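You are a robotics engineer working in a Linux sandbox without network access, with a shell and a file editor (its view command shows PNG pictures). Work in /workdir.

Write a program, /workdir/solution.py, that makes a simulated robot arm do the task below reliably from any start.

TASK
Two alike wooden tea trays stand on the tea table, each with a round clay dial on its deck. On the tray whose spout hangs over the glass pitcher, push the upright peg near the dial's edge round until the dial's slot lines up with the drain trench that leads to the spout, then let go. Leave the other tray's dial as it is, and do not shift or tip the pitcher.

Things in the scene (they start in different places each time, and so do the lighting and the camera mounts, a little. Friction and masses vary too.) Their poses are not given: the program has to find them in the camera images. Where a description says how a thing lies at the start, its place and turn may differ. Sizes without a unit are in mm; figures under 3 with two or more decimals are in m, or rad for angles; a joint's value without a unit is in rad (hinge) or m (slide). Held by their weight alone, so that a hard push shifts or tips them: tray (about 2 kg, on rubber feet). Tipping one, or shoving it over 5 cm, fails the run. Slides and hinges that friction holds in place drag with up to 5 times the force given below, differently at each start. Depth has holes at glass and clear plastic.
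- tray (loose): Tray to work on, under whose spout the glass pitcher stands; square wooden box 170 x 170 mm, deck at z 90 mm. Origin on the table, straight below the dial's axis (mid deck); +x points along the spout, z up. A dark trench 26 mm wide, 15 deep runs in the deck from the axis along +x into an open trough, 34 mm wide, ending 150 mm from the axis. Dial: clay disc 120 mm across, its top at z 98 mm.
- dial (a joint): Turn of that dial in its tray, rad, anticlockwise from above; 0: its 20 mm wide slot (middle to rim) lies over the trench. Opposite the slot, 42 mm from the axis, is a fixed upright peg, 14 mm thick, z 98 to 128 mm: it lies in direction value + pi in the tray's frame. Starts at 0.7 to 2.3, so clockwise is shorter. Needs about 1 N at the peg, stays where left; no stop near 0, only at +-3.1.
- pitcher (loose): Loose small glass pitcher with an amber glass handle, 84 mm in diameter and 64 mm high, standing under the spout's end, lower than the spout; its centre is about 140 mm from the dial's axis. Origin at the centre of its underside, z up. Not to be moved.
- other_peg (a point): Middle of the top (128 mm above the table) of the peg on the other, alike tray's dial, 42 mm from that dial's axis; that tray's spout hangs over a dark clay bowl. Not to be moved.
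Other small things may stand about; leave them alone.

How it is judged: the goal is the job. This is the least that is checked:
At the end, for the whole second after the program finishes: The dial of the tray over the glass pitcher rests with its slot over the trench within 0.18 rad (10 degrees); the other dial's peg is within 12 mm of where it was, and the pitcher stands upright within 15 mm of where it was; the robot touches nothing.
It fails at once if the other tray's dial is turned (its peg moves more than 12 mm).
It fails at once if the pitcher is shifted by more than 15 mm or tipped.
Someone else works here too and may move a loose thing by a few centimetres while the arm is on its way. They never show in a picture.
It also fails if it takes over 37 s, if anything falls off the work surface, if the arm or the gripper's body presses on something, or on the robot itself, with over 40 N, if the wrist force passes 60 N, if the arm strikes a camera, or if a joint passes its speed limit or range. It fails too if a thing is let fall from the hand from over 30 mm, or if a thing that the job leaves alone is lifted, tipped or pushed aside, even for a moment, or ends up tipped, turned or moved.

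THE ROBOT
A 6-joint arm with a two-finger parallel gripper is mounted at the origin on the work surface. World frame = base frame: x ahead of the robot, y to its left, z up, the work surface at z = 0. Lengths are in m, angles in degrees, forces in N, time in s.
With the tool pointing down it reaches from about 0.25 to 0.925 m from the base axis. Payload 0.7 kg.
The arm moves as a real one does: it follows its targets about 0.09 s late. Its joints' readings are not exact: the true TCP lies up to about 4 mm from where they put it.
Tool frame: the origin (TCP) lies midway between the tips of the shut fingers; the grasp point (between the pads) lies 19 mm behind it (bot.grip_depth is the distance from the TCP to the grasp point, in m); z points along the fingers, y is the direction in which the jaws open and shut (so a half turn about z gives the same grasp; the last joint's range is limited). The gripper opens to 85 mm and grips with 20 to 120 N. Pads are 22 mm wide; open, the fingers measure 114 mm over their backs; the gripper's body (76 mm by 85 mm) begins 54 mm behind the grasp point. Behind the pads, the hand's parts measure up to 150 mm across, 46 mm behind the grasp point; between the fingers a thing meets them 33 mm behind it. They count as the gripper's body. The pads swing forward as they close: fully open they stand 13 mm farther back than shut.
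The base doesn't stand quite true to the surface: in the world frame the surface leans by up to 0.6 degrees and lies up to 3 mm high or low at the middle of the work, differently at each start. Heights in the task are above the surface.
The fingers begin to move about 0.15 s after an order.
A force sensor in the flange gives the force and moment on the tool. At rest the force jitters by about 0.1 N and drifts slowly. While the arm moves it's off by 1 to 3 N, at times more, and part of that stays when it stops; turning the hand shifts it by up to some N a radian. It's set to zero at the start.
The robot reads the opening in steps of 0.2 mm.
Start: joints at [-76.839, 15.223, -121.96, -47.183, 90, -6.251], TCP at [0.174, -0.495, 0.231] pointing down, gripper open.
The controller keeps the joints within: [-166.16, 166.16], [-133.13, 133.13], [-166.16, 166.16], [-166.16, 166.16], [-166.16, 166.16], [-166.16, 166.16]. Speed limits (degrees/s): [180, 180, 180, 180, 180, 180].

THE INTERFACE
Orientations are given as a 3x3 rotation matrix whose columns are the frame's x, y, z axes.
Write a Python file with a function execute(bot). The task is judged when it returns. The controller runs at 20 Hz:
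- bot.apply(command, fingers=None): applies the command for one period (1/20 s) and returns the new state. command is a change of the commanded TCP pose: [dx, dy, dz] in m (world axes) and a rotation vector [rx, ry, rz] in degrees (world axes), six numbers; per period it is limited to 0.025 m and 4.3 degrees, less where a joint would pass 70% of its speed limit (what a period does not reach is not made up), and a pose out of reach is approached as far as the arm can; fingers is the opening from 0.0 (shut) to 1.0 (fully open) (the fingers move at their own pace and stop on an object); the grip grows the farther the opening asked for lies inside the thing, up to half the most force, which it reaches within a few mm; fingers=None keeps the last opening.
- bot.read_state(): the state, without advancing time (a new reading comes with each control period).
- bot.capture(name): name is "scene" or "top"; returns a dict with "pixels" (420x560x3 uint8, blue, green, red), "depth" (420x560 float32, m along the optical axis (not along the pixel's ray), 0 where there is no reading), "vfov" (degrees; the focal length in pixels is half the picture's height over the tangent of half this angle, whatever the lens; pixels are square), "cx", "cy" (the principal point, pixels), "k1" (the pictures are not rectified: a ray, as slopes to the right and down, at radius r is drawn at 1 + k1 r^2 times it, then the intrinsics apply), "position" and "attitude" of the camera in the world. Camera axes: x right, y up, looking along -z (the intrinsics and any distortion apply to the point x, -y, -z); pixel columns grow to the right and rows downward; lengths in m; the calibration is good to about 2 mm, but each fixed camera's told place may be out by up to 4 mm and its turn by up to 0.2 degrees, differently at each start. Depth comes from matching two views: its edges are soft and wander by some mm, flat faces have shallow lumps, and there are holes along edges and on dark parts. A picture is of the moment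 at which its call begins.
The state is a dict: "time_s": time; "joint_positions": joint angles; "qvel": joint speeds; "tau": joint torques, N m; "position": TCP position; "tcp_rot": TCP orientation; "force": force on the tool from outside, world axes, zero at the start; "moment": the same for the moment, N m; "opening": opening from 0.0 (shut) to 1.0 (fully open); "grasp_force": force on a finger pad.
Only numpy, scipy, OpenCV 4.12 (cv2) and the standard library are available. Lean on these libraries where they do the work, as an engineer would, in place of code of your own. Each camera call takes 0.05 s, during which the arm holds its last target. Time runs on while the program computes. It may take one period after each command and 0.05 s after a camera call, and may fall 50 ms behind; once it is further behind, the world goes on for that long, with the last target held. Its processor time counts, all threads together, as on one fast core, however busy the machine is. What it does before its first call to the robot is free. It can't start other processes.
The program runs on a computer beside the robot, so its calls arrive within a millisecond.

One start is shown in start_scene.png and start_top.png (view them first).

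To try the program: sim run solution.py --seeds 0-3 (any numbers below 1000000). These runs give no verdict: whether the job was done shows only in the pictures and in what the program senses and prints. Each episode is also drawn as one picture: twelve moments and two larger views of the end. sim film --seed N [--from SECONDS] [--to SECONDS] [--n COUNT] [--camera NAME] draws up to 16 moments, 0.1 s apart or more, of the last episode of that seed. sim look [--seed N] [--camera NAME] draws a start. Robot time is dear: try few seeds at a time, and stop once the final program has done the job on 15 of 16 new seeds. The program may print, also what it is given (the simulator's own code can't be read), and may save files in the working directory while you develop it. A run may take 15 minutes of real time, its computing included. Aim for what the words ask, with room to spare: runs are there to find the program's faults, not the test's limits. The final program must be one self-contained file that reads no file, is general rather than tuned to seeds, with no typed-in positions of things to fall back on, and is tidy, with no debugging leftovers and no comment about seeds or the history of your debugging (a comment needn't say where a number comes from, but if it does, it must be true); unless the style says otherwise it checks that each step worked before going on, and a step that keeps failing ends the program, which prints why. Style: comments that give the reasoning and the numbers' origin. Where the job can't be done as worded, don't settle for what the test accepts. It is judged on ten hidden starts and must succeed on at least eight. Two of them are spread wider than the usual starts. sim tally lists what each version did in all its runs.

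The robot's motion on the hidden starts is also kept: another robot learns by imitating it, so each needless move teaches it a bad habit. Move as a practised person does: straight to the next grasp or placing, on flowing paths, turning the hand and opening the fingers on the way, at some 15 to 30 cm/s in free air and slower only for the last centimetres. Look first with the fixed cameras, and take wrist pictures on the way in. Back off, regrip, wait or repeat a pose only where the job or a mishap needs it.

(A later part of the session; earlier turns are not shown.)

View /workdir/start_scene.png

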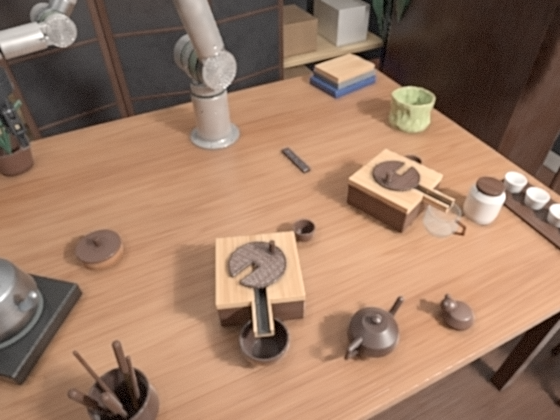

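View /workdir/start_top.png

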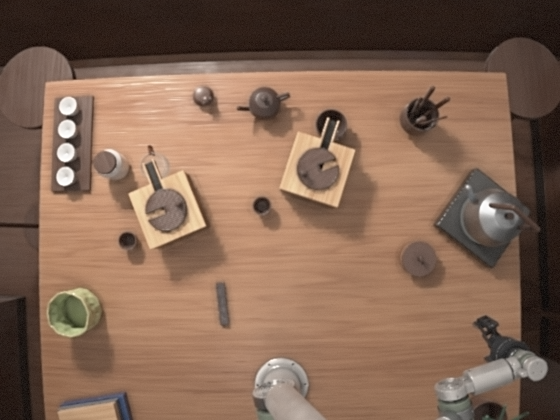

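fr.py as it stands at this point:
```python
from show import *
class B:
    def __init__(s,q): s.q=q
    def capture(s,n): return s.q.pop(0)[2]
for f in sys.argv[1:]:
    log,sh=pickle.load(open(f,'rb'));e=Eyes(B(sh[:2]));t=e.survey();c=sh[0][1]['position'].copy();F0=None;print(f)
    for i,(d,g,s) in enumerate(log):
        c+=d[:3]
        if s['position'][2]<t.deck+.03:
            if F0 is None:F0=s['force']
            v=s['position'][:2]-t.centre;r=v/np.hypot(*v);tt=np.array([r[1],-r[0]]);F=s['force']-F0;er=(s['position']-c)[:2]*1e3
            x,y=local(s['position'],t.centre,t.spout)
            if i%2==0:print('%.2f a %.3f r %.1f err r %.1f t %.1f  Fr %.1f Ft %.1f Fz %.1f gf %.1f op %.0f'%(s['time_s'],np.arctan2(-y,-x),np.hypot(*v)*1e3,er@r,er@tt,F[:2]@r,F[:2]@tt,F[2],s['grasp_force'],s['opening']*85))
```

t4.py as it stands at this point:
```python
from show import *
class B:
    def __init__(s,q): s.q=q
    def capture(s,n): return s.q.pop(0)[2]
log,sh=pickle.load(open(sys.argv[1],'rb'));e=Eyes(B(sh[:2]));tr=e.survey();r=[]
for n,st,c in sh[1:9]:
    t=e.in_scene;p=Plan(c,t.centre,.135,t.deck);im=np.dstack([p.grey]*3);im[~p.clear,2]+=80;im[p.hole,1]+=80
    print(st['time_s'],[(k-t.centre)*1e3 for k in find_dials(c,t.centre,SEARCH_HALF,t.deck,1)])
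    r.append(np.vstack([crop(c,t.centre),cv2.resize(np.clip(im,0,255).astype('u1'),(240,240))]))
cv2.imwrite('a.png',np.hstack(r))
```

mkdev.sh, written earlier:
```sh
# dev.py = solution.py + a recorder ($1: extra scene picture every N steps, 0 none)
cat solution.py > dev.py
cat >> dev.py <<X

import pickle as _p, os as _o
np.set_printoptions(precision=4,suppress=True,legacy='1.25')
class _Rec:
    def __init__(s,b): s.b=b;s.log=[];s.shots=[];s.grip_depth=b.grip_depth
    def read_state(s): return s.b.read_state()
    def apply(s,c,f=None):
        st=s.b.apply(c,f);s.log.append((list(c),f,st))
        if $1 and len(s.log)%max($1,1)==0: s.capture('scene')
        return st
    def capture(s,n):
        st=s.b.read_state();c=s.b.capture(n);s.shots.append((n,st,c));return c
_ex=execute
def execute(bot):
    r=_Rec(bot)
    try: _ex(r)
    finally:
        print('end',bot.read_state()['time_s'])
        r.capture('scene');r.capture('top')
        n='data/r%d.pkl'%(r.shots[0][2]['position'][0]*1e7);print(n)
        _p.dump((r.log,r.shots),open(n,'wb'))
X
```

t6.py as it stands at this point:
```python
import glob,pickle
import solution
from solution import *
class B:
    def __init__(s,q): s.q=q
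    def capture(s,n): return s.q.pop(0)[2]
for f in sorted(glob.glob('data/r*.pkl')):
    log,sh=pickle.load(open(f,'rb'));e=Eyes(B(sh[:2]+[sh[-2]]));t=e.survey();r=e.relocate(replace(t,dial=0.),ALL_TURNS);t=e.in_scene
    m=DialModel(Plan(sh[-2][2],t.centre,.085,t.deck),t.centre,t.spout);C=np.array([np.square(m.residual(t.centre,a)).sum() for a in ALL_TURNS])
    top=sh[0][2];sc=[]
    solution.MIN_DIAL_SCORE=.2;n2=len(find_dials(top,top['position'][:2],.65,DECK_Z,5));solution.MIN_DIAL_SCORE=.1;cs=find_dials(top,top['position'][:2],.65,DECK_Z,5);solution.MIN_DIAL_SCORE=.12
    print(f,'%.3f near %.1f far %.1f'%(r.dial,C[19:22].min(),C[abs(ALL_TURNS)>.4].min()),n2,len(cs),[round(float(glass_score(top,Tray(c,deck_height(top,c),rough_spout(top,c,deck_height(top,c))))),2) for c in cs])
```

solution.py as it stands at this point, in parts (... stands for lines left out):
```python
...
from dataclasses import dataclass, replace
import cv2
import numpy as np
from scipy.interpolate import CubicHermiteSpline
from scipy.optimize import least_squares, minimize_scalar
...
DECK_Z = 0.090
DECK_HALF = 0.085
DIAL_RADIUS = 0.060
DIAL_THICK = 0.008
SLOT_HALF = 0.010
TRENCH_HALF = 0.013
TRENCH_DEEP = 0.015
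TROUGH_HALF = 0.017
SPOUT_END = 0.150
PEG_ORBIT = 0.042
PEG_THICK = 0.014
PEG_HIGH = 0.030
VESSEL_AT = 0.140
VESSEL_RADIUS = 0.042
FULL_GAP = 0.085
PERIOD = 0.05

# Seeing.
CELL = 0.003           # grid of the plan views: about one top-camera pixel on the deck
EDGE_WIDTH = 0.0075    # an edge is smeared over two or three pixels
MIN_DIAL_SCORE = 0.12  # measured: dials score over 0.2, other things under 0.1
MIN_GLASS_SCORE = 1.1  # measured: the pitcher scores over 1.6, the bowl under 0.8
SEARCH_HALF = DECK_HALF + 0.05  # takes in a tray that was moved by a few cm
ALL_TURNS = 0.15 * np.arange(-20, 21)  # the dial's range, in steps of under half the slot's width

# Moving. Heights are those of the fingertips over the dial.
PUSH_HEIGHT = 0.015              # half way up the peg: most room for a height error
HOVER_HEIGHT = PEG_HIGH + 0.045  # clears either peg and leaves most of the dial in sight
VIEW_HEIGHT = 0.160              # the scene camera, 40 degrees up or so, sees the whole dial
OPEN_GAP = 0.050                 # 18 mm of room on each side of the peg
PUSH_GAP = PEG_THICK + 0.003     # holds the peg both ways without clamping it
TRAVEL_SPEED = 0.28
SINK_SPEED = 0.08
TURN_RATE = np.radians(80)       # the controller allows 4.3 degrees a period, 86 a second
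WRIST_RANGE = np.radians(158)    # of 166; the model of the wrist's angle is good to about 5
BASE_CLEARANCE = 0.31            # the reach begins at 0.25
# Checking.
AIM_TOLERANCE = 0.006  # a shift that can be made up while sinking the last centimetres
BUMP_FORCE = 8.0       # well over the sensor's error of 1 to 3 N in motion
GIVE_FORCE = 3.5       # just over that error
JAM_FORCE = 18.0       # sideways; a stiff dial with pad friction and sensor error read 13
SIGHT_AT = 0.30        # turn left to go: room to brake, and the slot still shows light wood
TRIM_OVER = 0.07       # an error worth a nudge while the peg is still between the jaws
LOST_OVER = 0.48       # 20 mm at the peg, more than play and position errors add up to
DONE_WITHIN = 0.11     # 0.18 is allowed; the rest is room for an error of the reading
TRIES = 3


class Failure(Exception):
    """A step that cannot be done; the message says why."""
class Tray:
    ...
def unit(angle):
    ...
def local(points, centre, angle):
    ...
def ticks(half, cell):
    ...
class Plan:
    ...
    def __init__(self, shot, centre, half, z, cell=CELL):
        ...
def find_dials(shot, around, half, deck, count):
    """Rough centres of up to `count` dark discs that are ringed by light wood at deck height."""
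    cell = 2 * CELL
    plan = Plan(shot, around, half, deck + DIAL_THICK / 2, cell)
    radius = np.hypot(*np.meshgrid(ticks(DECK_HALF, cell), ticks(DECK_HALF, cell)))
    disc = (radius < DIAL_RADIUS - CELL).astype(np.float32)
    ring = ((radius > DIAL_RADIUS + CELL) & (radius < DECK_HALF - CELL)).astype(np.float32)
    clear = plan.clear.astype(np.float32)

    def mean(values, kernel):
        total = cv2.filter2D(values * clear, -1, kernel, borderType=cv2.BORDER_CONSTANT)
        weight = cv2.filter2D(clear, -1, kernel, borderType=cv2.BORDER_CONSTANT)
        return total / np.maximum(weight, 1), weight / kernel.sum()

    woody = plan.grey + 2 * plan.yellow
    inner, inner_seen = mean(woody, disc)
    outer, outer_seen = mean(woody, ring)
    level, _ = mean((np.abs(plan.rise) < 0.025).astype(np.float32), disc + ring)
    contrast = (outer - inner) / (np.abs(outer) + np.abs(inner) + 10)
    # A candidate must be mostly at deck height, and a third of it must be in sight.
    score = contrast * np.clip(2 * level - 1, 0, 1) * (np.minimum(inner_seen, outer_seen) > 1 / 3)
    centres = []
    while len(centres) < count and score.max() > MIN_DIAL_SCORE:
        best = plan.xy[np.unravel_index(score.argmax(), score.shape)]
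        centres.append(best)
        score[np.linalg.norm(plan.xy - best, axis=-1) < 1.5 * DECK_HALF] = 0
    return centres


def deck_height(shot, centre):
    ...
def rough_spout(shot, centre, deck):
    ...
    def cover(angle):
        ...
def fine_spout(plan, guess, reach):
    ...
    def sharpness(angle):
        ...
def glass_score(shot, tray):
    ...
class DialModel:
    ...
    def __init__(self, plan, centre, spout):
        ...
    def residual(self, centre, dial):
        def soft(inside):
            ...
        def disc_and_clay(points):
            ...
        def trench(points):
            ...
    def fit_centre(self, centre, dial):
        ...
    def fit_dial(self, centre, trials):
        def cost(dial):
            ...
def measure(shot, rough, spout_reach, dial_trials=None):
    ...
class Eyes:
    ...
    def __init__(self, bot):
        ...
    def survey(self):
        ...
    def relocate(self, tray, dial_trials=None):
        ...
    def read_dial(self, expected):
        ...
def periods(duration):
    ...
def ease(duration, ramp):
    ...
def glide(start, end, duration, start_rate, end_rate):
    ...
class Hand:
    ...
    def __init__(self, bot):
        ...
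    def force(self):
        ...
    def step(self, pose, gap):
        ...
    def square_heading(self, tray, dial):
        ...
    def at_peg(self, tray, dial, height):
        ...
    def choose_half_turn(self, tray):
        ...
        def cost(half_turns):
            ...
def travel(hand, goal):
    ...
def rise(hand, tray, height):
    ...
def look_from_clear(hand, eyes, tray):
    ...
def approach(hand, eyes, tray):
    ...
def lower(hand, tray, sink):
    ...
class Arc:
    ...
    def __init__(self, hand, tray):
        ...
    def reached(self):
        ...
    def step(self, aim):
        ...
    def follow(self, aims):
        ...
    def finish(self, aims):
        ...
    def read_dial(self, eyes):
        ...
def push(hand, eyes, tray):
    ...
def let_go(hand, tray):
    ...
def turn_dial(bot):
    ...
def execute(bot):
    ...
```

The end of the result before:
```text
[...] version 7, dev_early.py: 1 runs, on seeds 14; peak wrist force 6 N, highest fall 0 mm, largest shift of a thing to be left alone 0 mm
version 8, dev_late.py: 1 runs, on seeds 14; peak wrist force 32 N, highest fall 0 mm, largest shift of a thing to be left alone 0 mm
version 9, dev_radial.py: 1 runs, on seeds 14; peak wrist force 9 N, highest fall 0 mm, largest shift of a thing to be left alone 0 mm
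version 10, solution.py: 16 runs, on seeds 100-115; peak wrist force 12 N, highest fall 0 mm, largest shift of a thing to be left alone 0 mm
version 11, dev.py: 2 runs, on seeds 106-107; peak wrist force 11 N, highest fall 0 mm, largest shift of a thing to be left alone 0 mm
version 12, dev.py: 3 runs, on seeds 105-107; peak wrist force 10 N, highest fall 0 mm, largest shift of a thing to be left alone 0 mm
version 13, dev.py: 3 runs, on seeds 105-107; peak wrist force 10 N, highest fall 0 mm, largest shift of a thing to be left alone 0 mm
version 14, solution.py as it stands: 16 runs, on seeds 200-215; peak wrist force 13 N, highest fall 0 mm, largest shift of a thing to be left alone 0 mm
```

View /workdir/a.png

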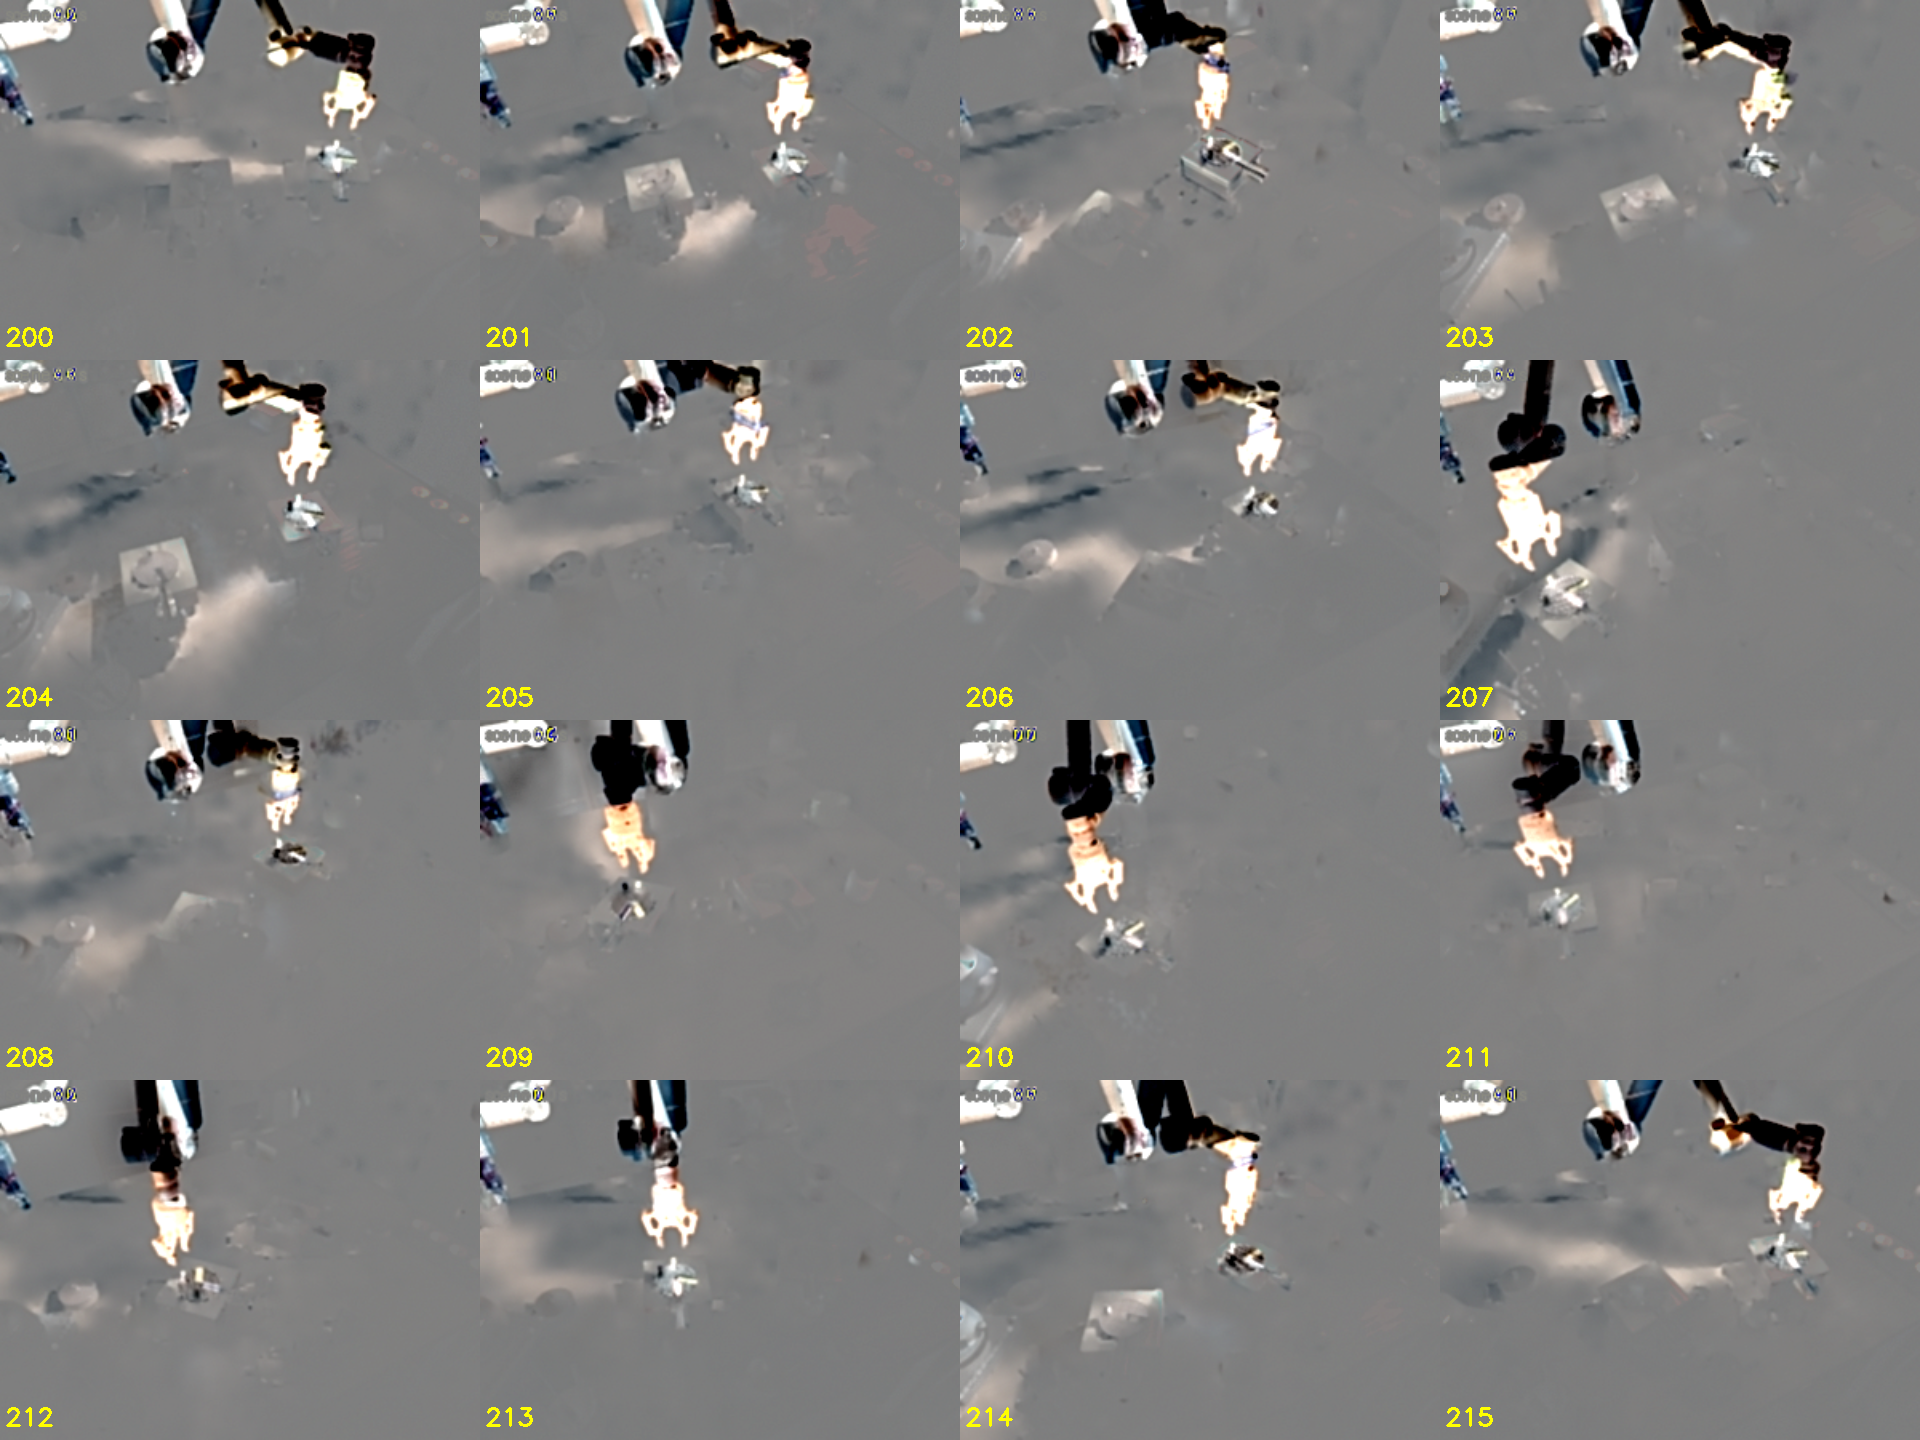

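```bash
cd /workdir; sh mkdev.sh 0; sim run dev.py --seeds 202 | tee o.txt; f=$(grep -o 'data/r.*pkl' o.txt); python3 fr.py $f; python3 t4.py $f >/dev/null
cat > t7.py <<'E'
import glob,pickle,sys,types,numpy as np
src=open('solution.py').read().replace("centres.append(best)","centres.append(round(float(score.max()),2))").replace("score.max() > MIN_DIAL_SCORE","True")
import solution as S
class B:
    def __init__(s,q): s.q=q
    def capture(s,n): return s.q.pop(0)[2]
D=[]
for f in sorted(glob.glob('data/r*.pkl')):
    log,sh=pickle.load(open(f,'rb'));e=S.Eyes(B(sh[:2]));e.survey();D.append((sh[0][2],[sh[1][2],sh[2][2],sh[-2][2]],e.in_scene))
for w in('plan.grey + 2 * plan.yellow','plan.grey + 5 * plan.yellow','plan.grey + 10 * plan.yellow','3 * plan.yellow'):
    m=types.ModuleType('m');sys.modules['m']=m;exec(src.replace('plan.grey + 2 * plan.yellow',w),m.__dict__)
    T=np.array([m.find_dials(t,t['position'][:2],.65,.09,3) for t,_,_ in D]);C=np.array([m.find_dials(c,t.centre,.135,t.deck,2) for _,cs,t in D for c in cs])
    print(w,'top min',T[:,1].min(),'other',T[:,2].max(),'scene min',C[:,0].min(),'other',C[:,1].max())
E
python3 t7.py
```

View /workdir/a.png

```text
seed 202: ran (8.6 s)
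  peaks (forces smoothed over 0.04 s; joint_speed as a share of its limit): {'wrist_N': 12.54, 'joint_speed': 0.38}
  printed:
    survey 0.00+0.10  [0.4887 0.109  0.0904 0.4023 1.4091]
    relocate 3.20+0.05  [0.4891 0.1087 0.0904 0.4083 1.4091]
    read_dial 5.35+0.05 0.3813556669401121 0.6843987574011801
    read_dial 6.35+0.05 -0.29748305943032666 -0.014757978549193248
    relocate 7.15+0.05  [ 0.4882  0.1102  0.0904  0.4023 -0.0455]
    Done: the slot lies over the trench, off by -0.045 rad.
    end 7.2
    data/r4642457.pkl
seed 202 drawn, picture: /workdir/pics/film_65_202.png
1 run
data/r4642457.pkl
4.00 a 1.426 r 42.6 err r 0.2 t -0.1  Fr 0.0 Ft 0.0 Fz 0.0 gf 0.0 op 50
4.10 a 1.423 r 42.6 err r 0.2 t 0.0  Fr 0.4 Ft 0.1 Fz 0.1 gf 0.0 op 37
4.20 a 1.422 r 42.6 err r 0.2 t -0.1  Fr 0.2 Ft 0.4 Fz 0.6 gf 0.0 op 22
4.30 a 1.409 r 42.5 err r 0.1 t -0.4  Fr 1.2 Ft 1.9 Fz 2.4 gf 1.0 op 17
4.40 a 1.393 r 42.3 err r -0.1 t -1.9  Fr 0.1 Ft -1.1 Fz 0.9 gf 0.0 op 17
4.50 a 1.330 r 41.8 err r -0.4 t -3.0  Fr 0.5 Ft -0.6 Fz 1.1 gf 0.0 op 17
4.60 a 1.266 r 41.5 err r -0.5 t -5.1  Fr 0.1 Ft -6.1 Fz 1.1 gf 2.4 op 17
4.70 a 1.159 r 41.6 err r -0.3 t -5.9  Fr 3.3 Ft -7.8 Fz -0.4 gf 3.1 op 17
4.80 a 1.033 r 42.1 err r 0.3 t -5.9  Fr 0.8 Ft -7.6 Fz 1.0 gf 2.9 op 17
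4.90 a 0.913 r 42.6 err r 0.9 t -6.0  Fr -0.7 Ft -7.9 Fz -0.5 gf 2.5 op 17
5.00 a 0.799 r 43.0 err r 1.4 t -6.2  Fr 2.3 Ft -8.2 Fz 0.7 gf 3.0 op 17
5.10 a 0.688 r 43.4 err r 1.9 t -6.7  Fr 4.1 Ft -10.2 Fz 1.0 gf 3.5 op 17
5.20 a 0.578 r 43.8 err r 2.4 t -7.3  Fr 7.1 Ft -10.2 Fz 1.5 gf 4.1 op 17
5.30 a 0.460 r 43.9 err r 2.0 t -7.7  Fr 6.4 Ft -10.4 Fz 3.9 gf 4.1 op 17
5.45 a 0.300 r 44.3 err r 1.6 t -6.1  Fr 4.6 Ft -9.9 Fz 4.9 gf 3.9 op 17
5.55 a 0.218 r 44.4 err r 1.6 t -7.2  Fr 5.4 Ft -10.7 Fz 5.4 gf 4.3 op 17
5.65 a 0.114 r 44.8 err r 1.8 t -6.9  Fr 6.3 Ft -9.8 Fz 4.8 gf 4.3 op 17
5.75 a 0.015 r 45.1 err r 1.6 t -6.2  Fr 3.8 Ft -10.2 Fz 4.1 gf 3.7 op 17
5.85 a -0.069 r 45.4 err r 1.8 t -5.5  Fr 1.8 Ft -10.1 Fz 3.3 gf 3.3 op 17
5.95 a -0.137 r 45.4 err r 1.7 t -4.9  Fr 2.5 Ft -9.6 Fz 0.8 gf 3.0 op 17
6.05 a -0.191 r 45.3 err r 1.7 t -4.5  Fr 1.8 Ft -9.8 Fz -0.3 gf 2.7 op 17
6.15 a -0.234 r 45.4 err r 1.7 t -4.0  Fr 1.3 Ft -8.1 Fz 0.3 gf 2.5 op 17
6.25 a -0.265 r 45.5 err r 1.8 t -3.6  Fr 1.1 Ft -8.5 Fz -0.4 gf 2.5 op 17
6.35 a -0.284 r 45.6 err r 1.7 t -0.2  Fr -0.1 Ft -7.9 Fz 0.1 gf 2.3 op 17
6.50 a -0.284 r 45.6 err r 1.7 t -0.2  Fr 0.8 Ft -7.7 Fz 0.4 gf 2.3 op 17
6.60 a -0.304 r 45.4 err r 1.5 t 0.7  Fr -1.7 Ft -2.5 Fz -0.8 gf 0.0 op 23
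6.70 a -0.305 r 47.3 err r 3.4 t 0.7  Fr -2.8 Ft -2.1 Fz -0.8 gf 0.0 op 38
plan.grey + 2 * plan.yellow top min 0.23 other 0.05 scene min 0.14 other 0.06
plan.grey + 5 * plan.yellow top min 0.22 other 0.05 scene min 0.17 other 0.06
plan.grey + 10 * plan.yellow top min 0.22 other 0.05 scene min 0.19 other 0.06
3 * plan.yellow top min 0.2 other 0.05 scene min 0.22 other 0.06
```

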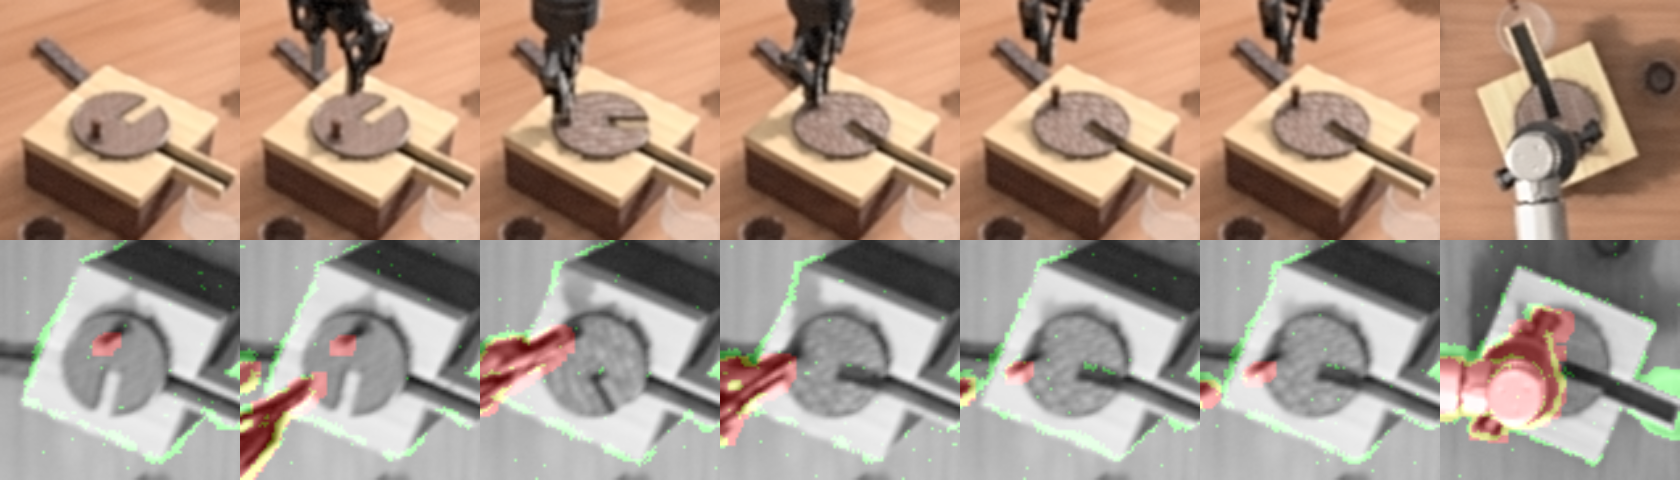

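```bash
cd /workdir; python3 - <<'E'
s=open('solution.py').read()
for a,b in [("    woody = plan.grey + 2 * plan.yellow\n","    woody = plan.grey + 10 * plan.yellow  # mostly by colour, which a glint does not spoil\n"),
("MIN_DIAL_SCORE = 0.12  # measured: dials score over 0.2, other things under 0.1","MIN_DIAL_SCORE = 0.11  # measured: dials score over 0.18, other things under 0.07"),
("LOST_OVER = 0.48       # 20 mm at","LOST_OVER = 0.55       # 23 mm at")]:
    assert s.count(a)==1;s=s.replace(a,b)
open('solution.py','w').write(s)
E
sim run solution.py --seeds 300-307 | grep -v -e drawn -e printed; sim run solution.py --seeds 308-315 | grep -v -e drawn -e printed; sim tally | tail -1
python3 - <<'E'
import cv2,glob,numpy as np
for k in (0,1):
    T=[]
    for s in range(300+8*k,308+8*k):
        im=cv2.imread(glob.glob(f'pics/film_*_{s}.png')[0]);b=im[-450:]
        t=np.hstack([b[90:350,120:480],b[110:370,700:1120]]);t=cv2.resize(t,None,fx=1.35,fy=1.35,interpolation=cv2.INTER_CUBIC);cv2.putText(t,str(s),(5,25),0,.8,(0,255,255),2);T.append(t)
    cv2.imwrite('ab'[k]+'.png',np.vstack([np.hstack(T[i:i+2]) for i in range(0,8,2)]))
E
```

View /workdir/a.png

View /workdir/b.png

```text
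seed 300: ran (7.06 s, 0.06 s of it while the program computed)
  peaks (forces smoothed over 0.04 s; joint_speed as a share of its limit): {'wrist_N': 3.26, 'joint_speed': 0.35}
    Done: the slot lies over the trench, off by +0.031 rad.
seed 301: ran (7.75 s, 0.05 s of it while the program computed)
  peaks (forces smoothed over 0.04 s; joint_speed as a share of its limit): {'wrist_N': 10.68, 'joint_speed': 0.35}
    Done: the slot lies over the trench, off by -0.001 rad.
seed 302: ran (7.42 s, 0.07 s of it while the program computed)
  peaks (forces smoothed over 0.04 s; joint_speed as a share of its limit): {'wrist_N': 6.4, 'joint_speed': 0.38}
    Done: the slot lies over the trench, off by +0.015 rad.
seed 303: ran (6.45 s, 0.05 s of it while the program computed)
  peaks (forces smoothed over 0.04 s; joint_speed as a share of its limit): {'wrist_N': 6.69, 'joint_speed': 0.46}
    Done: the slot lies over the trench, off by +0.015 rad.
seed 304: ran (9.0 s, 0.05 s of it while the program computed)
  peaks (forces smoothed over 0.04 s; joint_speed as a share of its limit): {'wrist_N': 7.05, 'joint_speed': 0.4}
    Done: the slot lies over the trench, off by -0.003 rad.
seed 305: ran (7.05 s, 0.05 s of it while the program computed)
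  peaks (forces smoothed over 0.04 s; joint_speed as a share of its limit): {'wrist_N': 4.65, 'joint_speed': 0.39}
    Done: the slot lies over the trench, off by +0.020 rad.
seed 306: ran (7.55 s, 0.05 s of it while the program computed)
  peaks (forces smoothed over 0.04 s; joint_speed as a share of its limit): {'wrist_N': 4.39, 'joint_speed': 0.36}
    Done: the slot lies over the trench, off by +0.050 rad.
seed 307: ran (8.76 s, 0.06 s of it while the program computed)
  peaks (forces smoothed over 0.04 s; joint_speed as a share of its limit): {'wrist_N': 6.69, 'joint_speed': 0.4}
    Done: the slot lies over the trench, off by -0.032 rad.
8 run
seed 308: ran (7.6 s)
  peaks (forces smoothed over 0.04 s; joint_speed as a share of its limit): {'wrist_N': 3.16, 'joint_speed': 0.38}
    Done: the slot lies over the trench, off by +0.032 rad.
seed 309: ran (8.2 s, 0.05 s of it while the program computed)
  peaks (forces smoothed over 0.04 s; joint_speed as a share of its limit): {'wrist_N': 6.82, 'joint_speed': 0.36}
    Done: the slot lies over the trench, off by -0.023 rad.
seed 310: ran (9.1 s)
  peaks (forces smoothed over 0.04 s; joint_speed as a share of its limit): {'wrist_N': 11.37, 'joint_speed': 0.37}
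    Done: the slot lies over the trench, off by -0.017 rad.
seed 311: ran (10.12 s, 0.07 s of it while the program computed)
  peaks (forces smoothed over 0.04 s; joint_speed as a share of its limit): {'wrist_N': 8.83, 'joint_speed': 0.4}
    Done: the slot lies over the trench, off by -0.076 rad.
seed 312: ran (8.95 s)
  peaks (forces smoothed over 0.04 s; joint_speed as a share of its limit): {'wrist_N': 9.15, 'joint_speed': 0.38}
    Done: the slot lies over the trench, off by +0.021 rad.
seed 313: ran (6.65 s)
  peaks (forces smoothed over 0.04 s; joint_speed as a share of its limit): {'wrist_N': 7.45, 'joint_speed': 0.34}
    Done: the slot lies over the trench, off by +0.026 rad.
seed 314: ran (7.95 s, 0.05 s of it while the program computed)
  peaks (forces smoothed over 0.04 s; joint_speed as a share of its limit): {'wrist_N': 5.36, 'joint_speed': 0.4}
    Done: the slot lies over the trench, off by +0.025 rad.
seed 315: ran (12.85 s)
  peaks (forces smoothed over 0.04 s; joint_speed as a share of its limit): {'wrist_N': 10.7, 'joint_speed': 0.4}
    The peg jammed or did not follow the hand.
    Done: the slot lies over the trench, off by +0.022 rad.
8 run
version 16, solution.py as it stands: 16 runs, on seeds 300-315; peak wrist force 11 N, highest fall 0 mm, largest shift of a thing to be left alone 0 mm
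```

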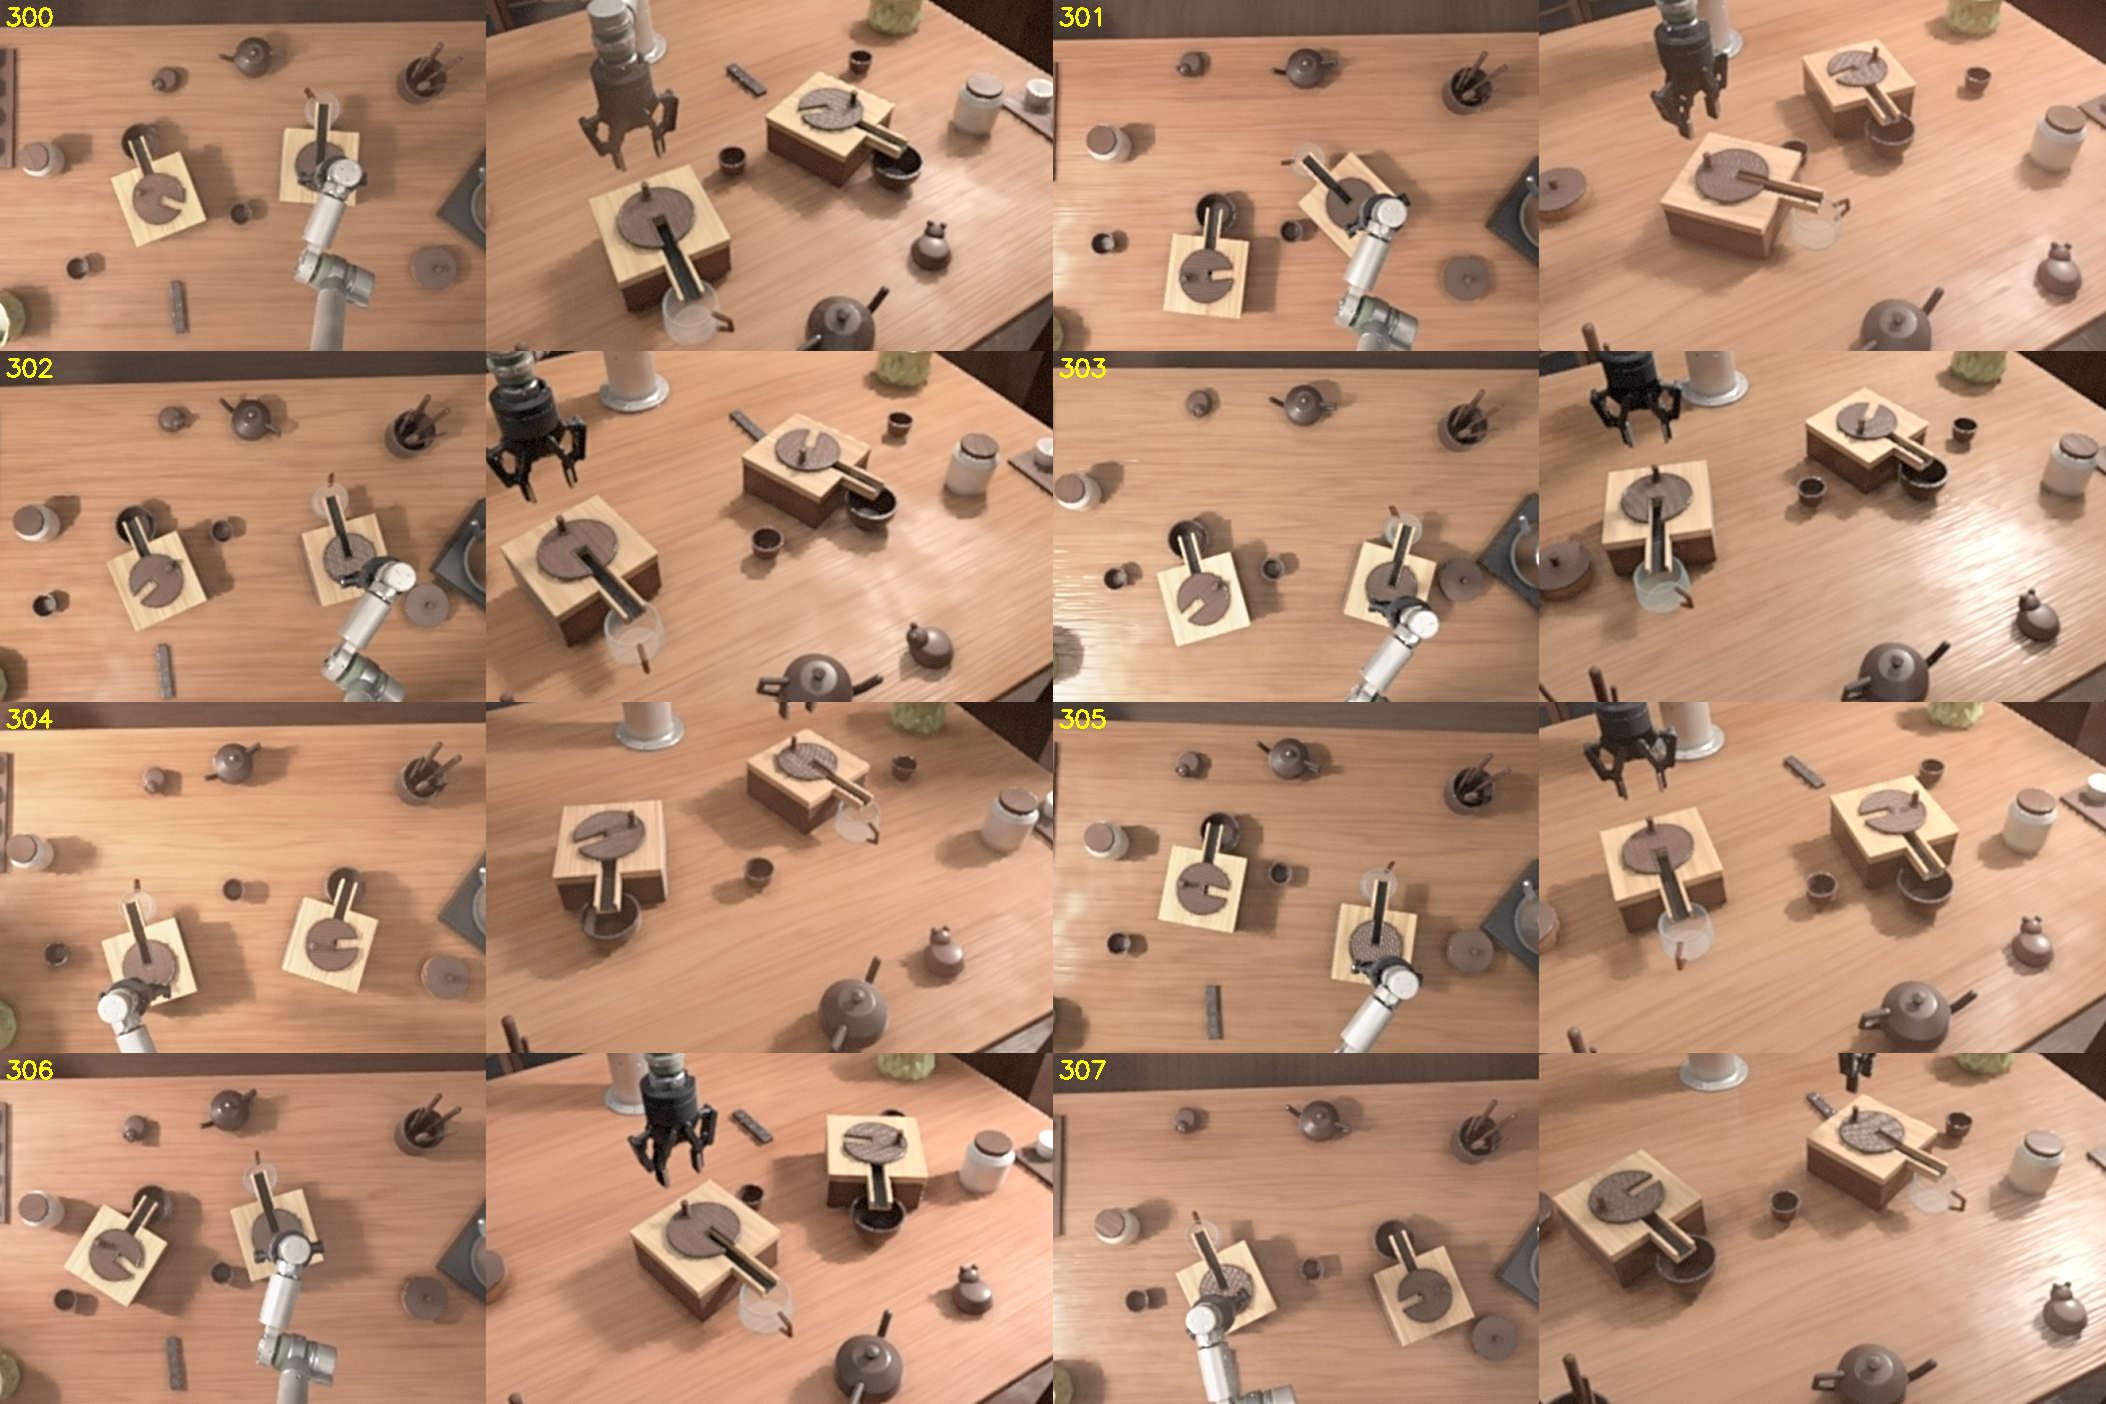

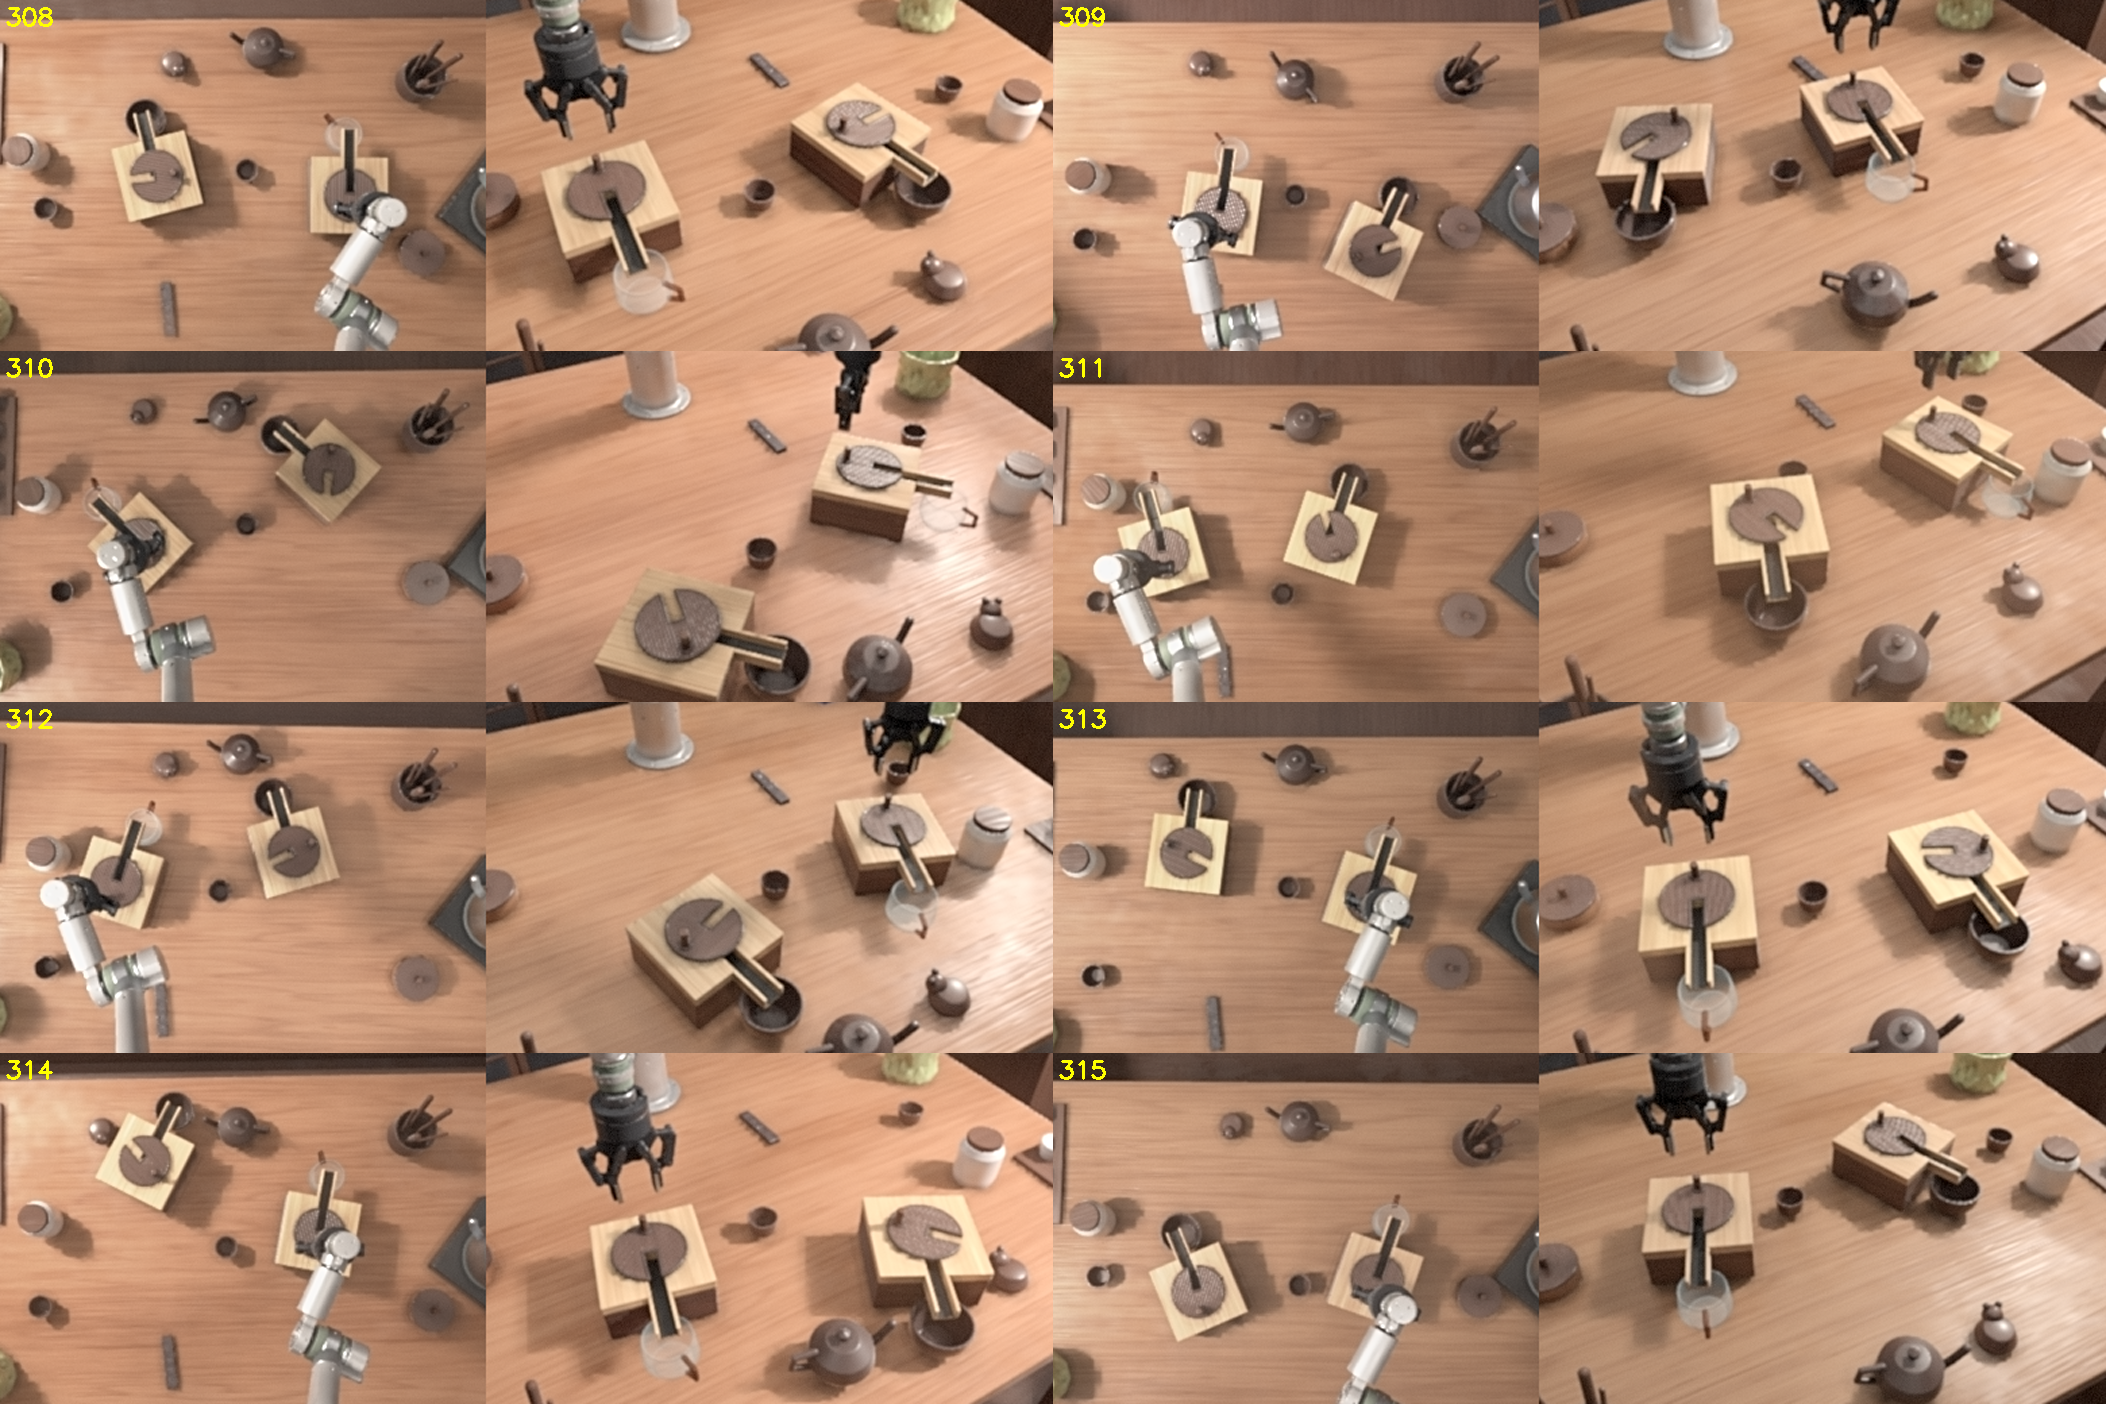

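```bash
cd /workdir; sim film --seed 315 --from 2.5 --to 10 --n 16 --camera scene; mkdir -p scratch; mv dev*.py t?.py v*.py per.py grab.py show.py diff.py fr.py lg.py inj.py mkdev.sh o.txt a*.png b.png data scratch/; rm -rf __pycache__; ls; ls -t pics | head -1; cp pics/$(ls -t pics | head -1) scratch/f.png
```

View /workdir/scratch/f.png

```text
picture: /workdir/pics/part_0_315.png
pics
scratch
solution.py
start_scene.png
start_top.png
part_0_315.png
```

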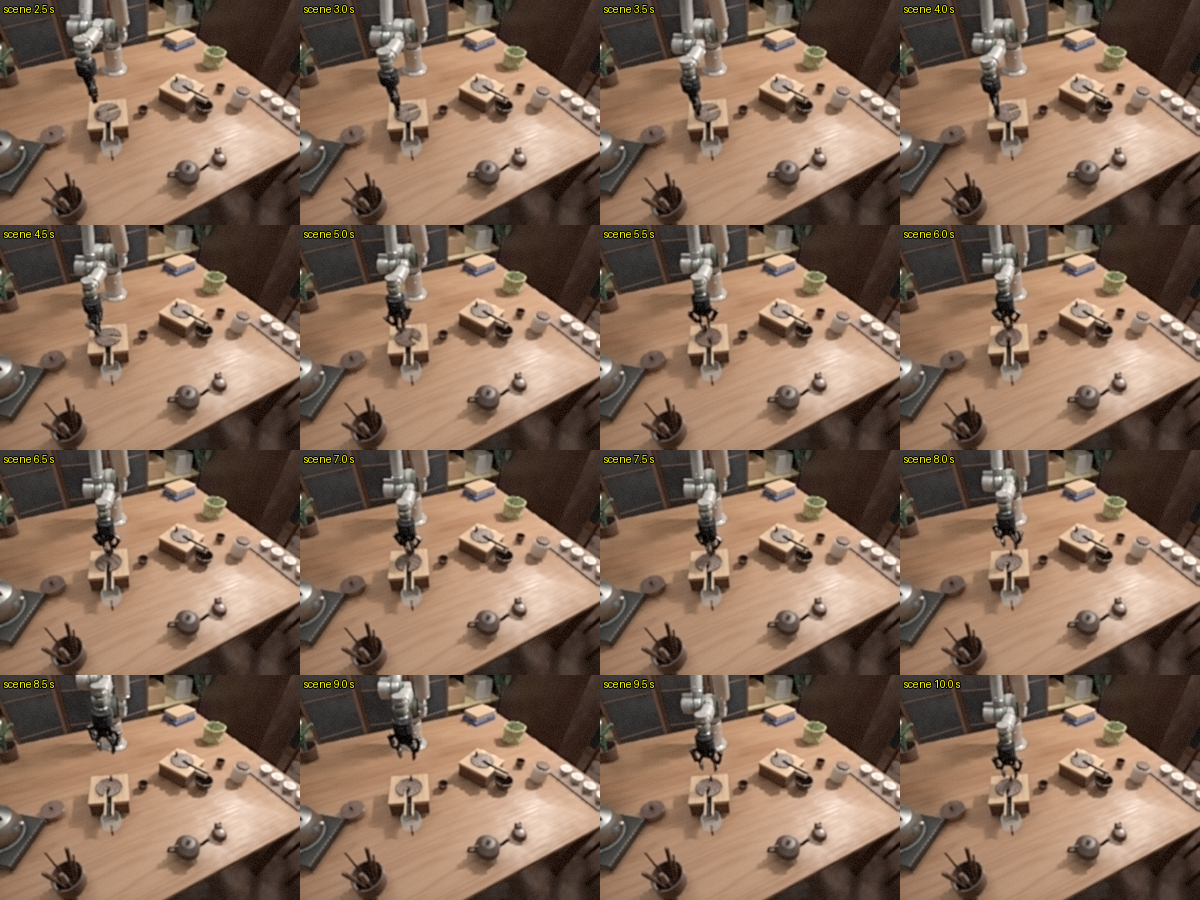

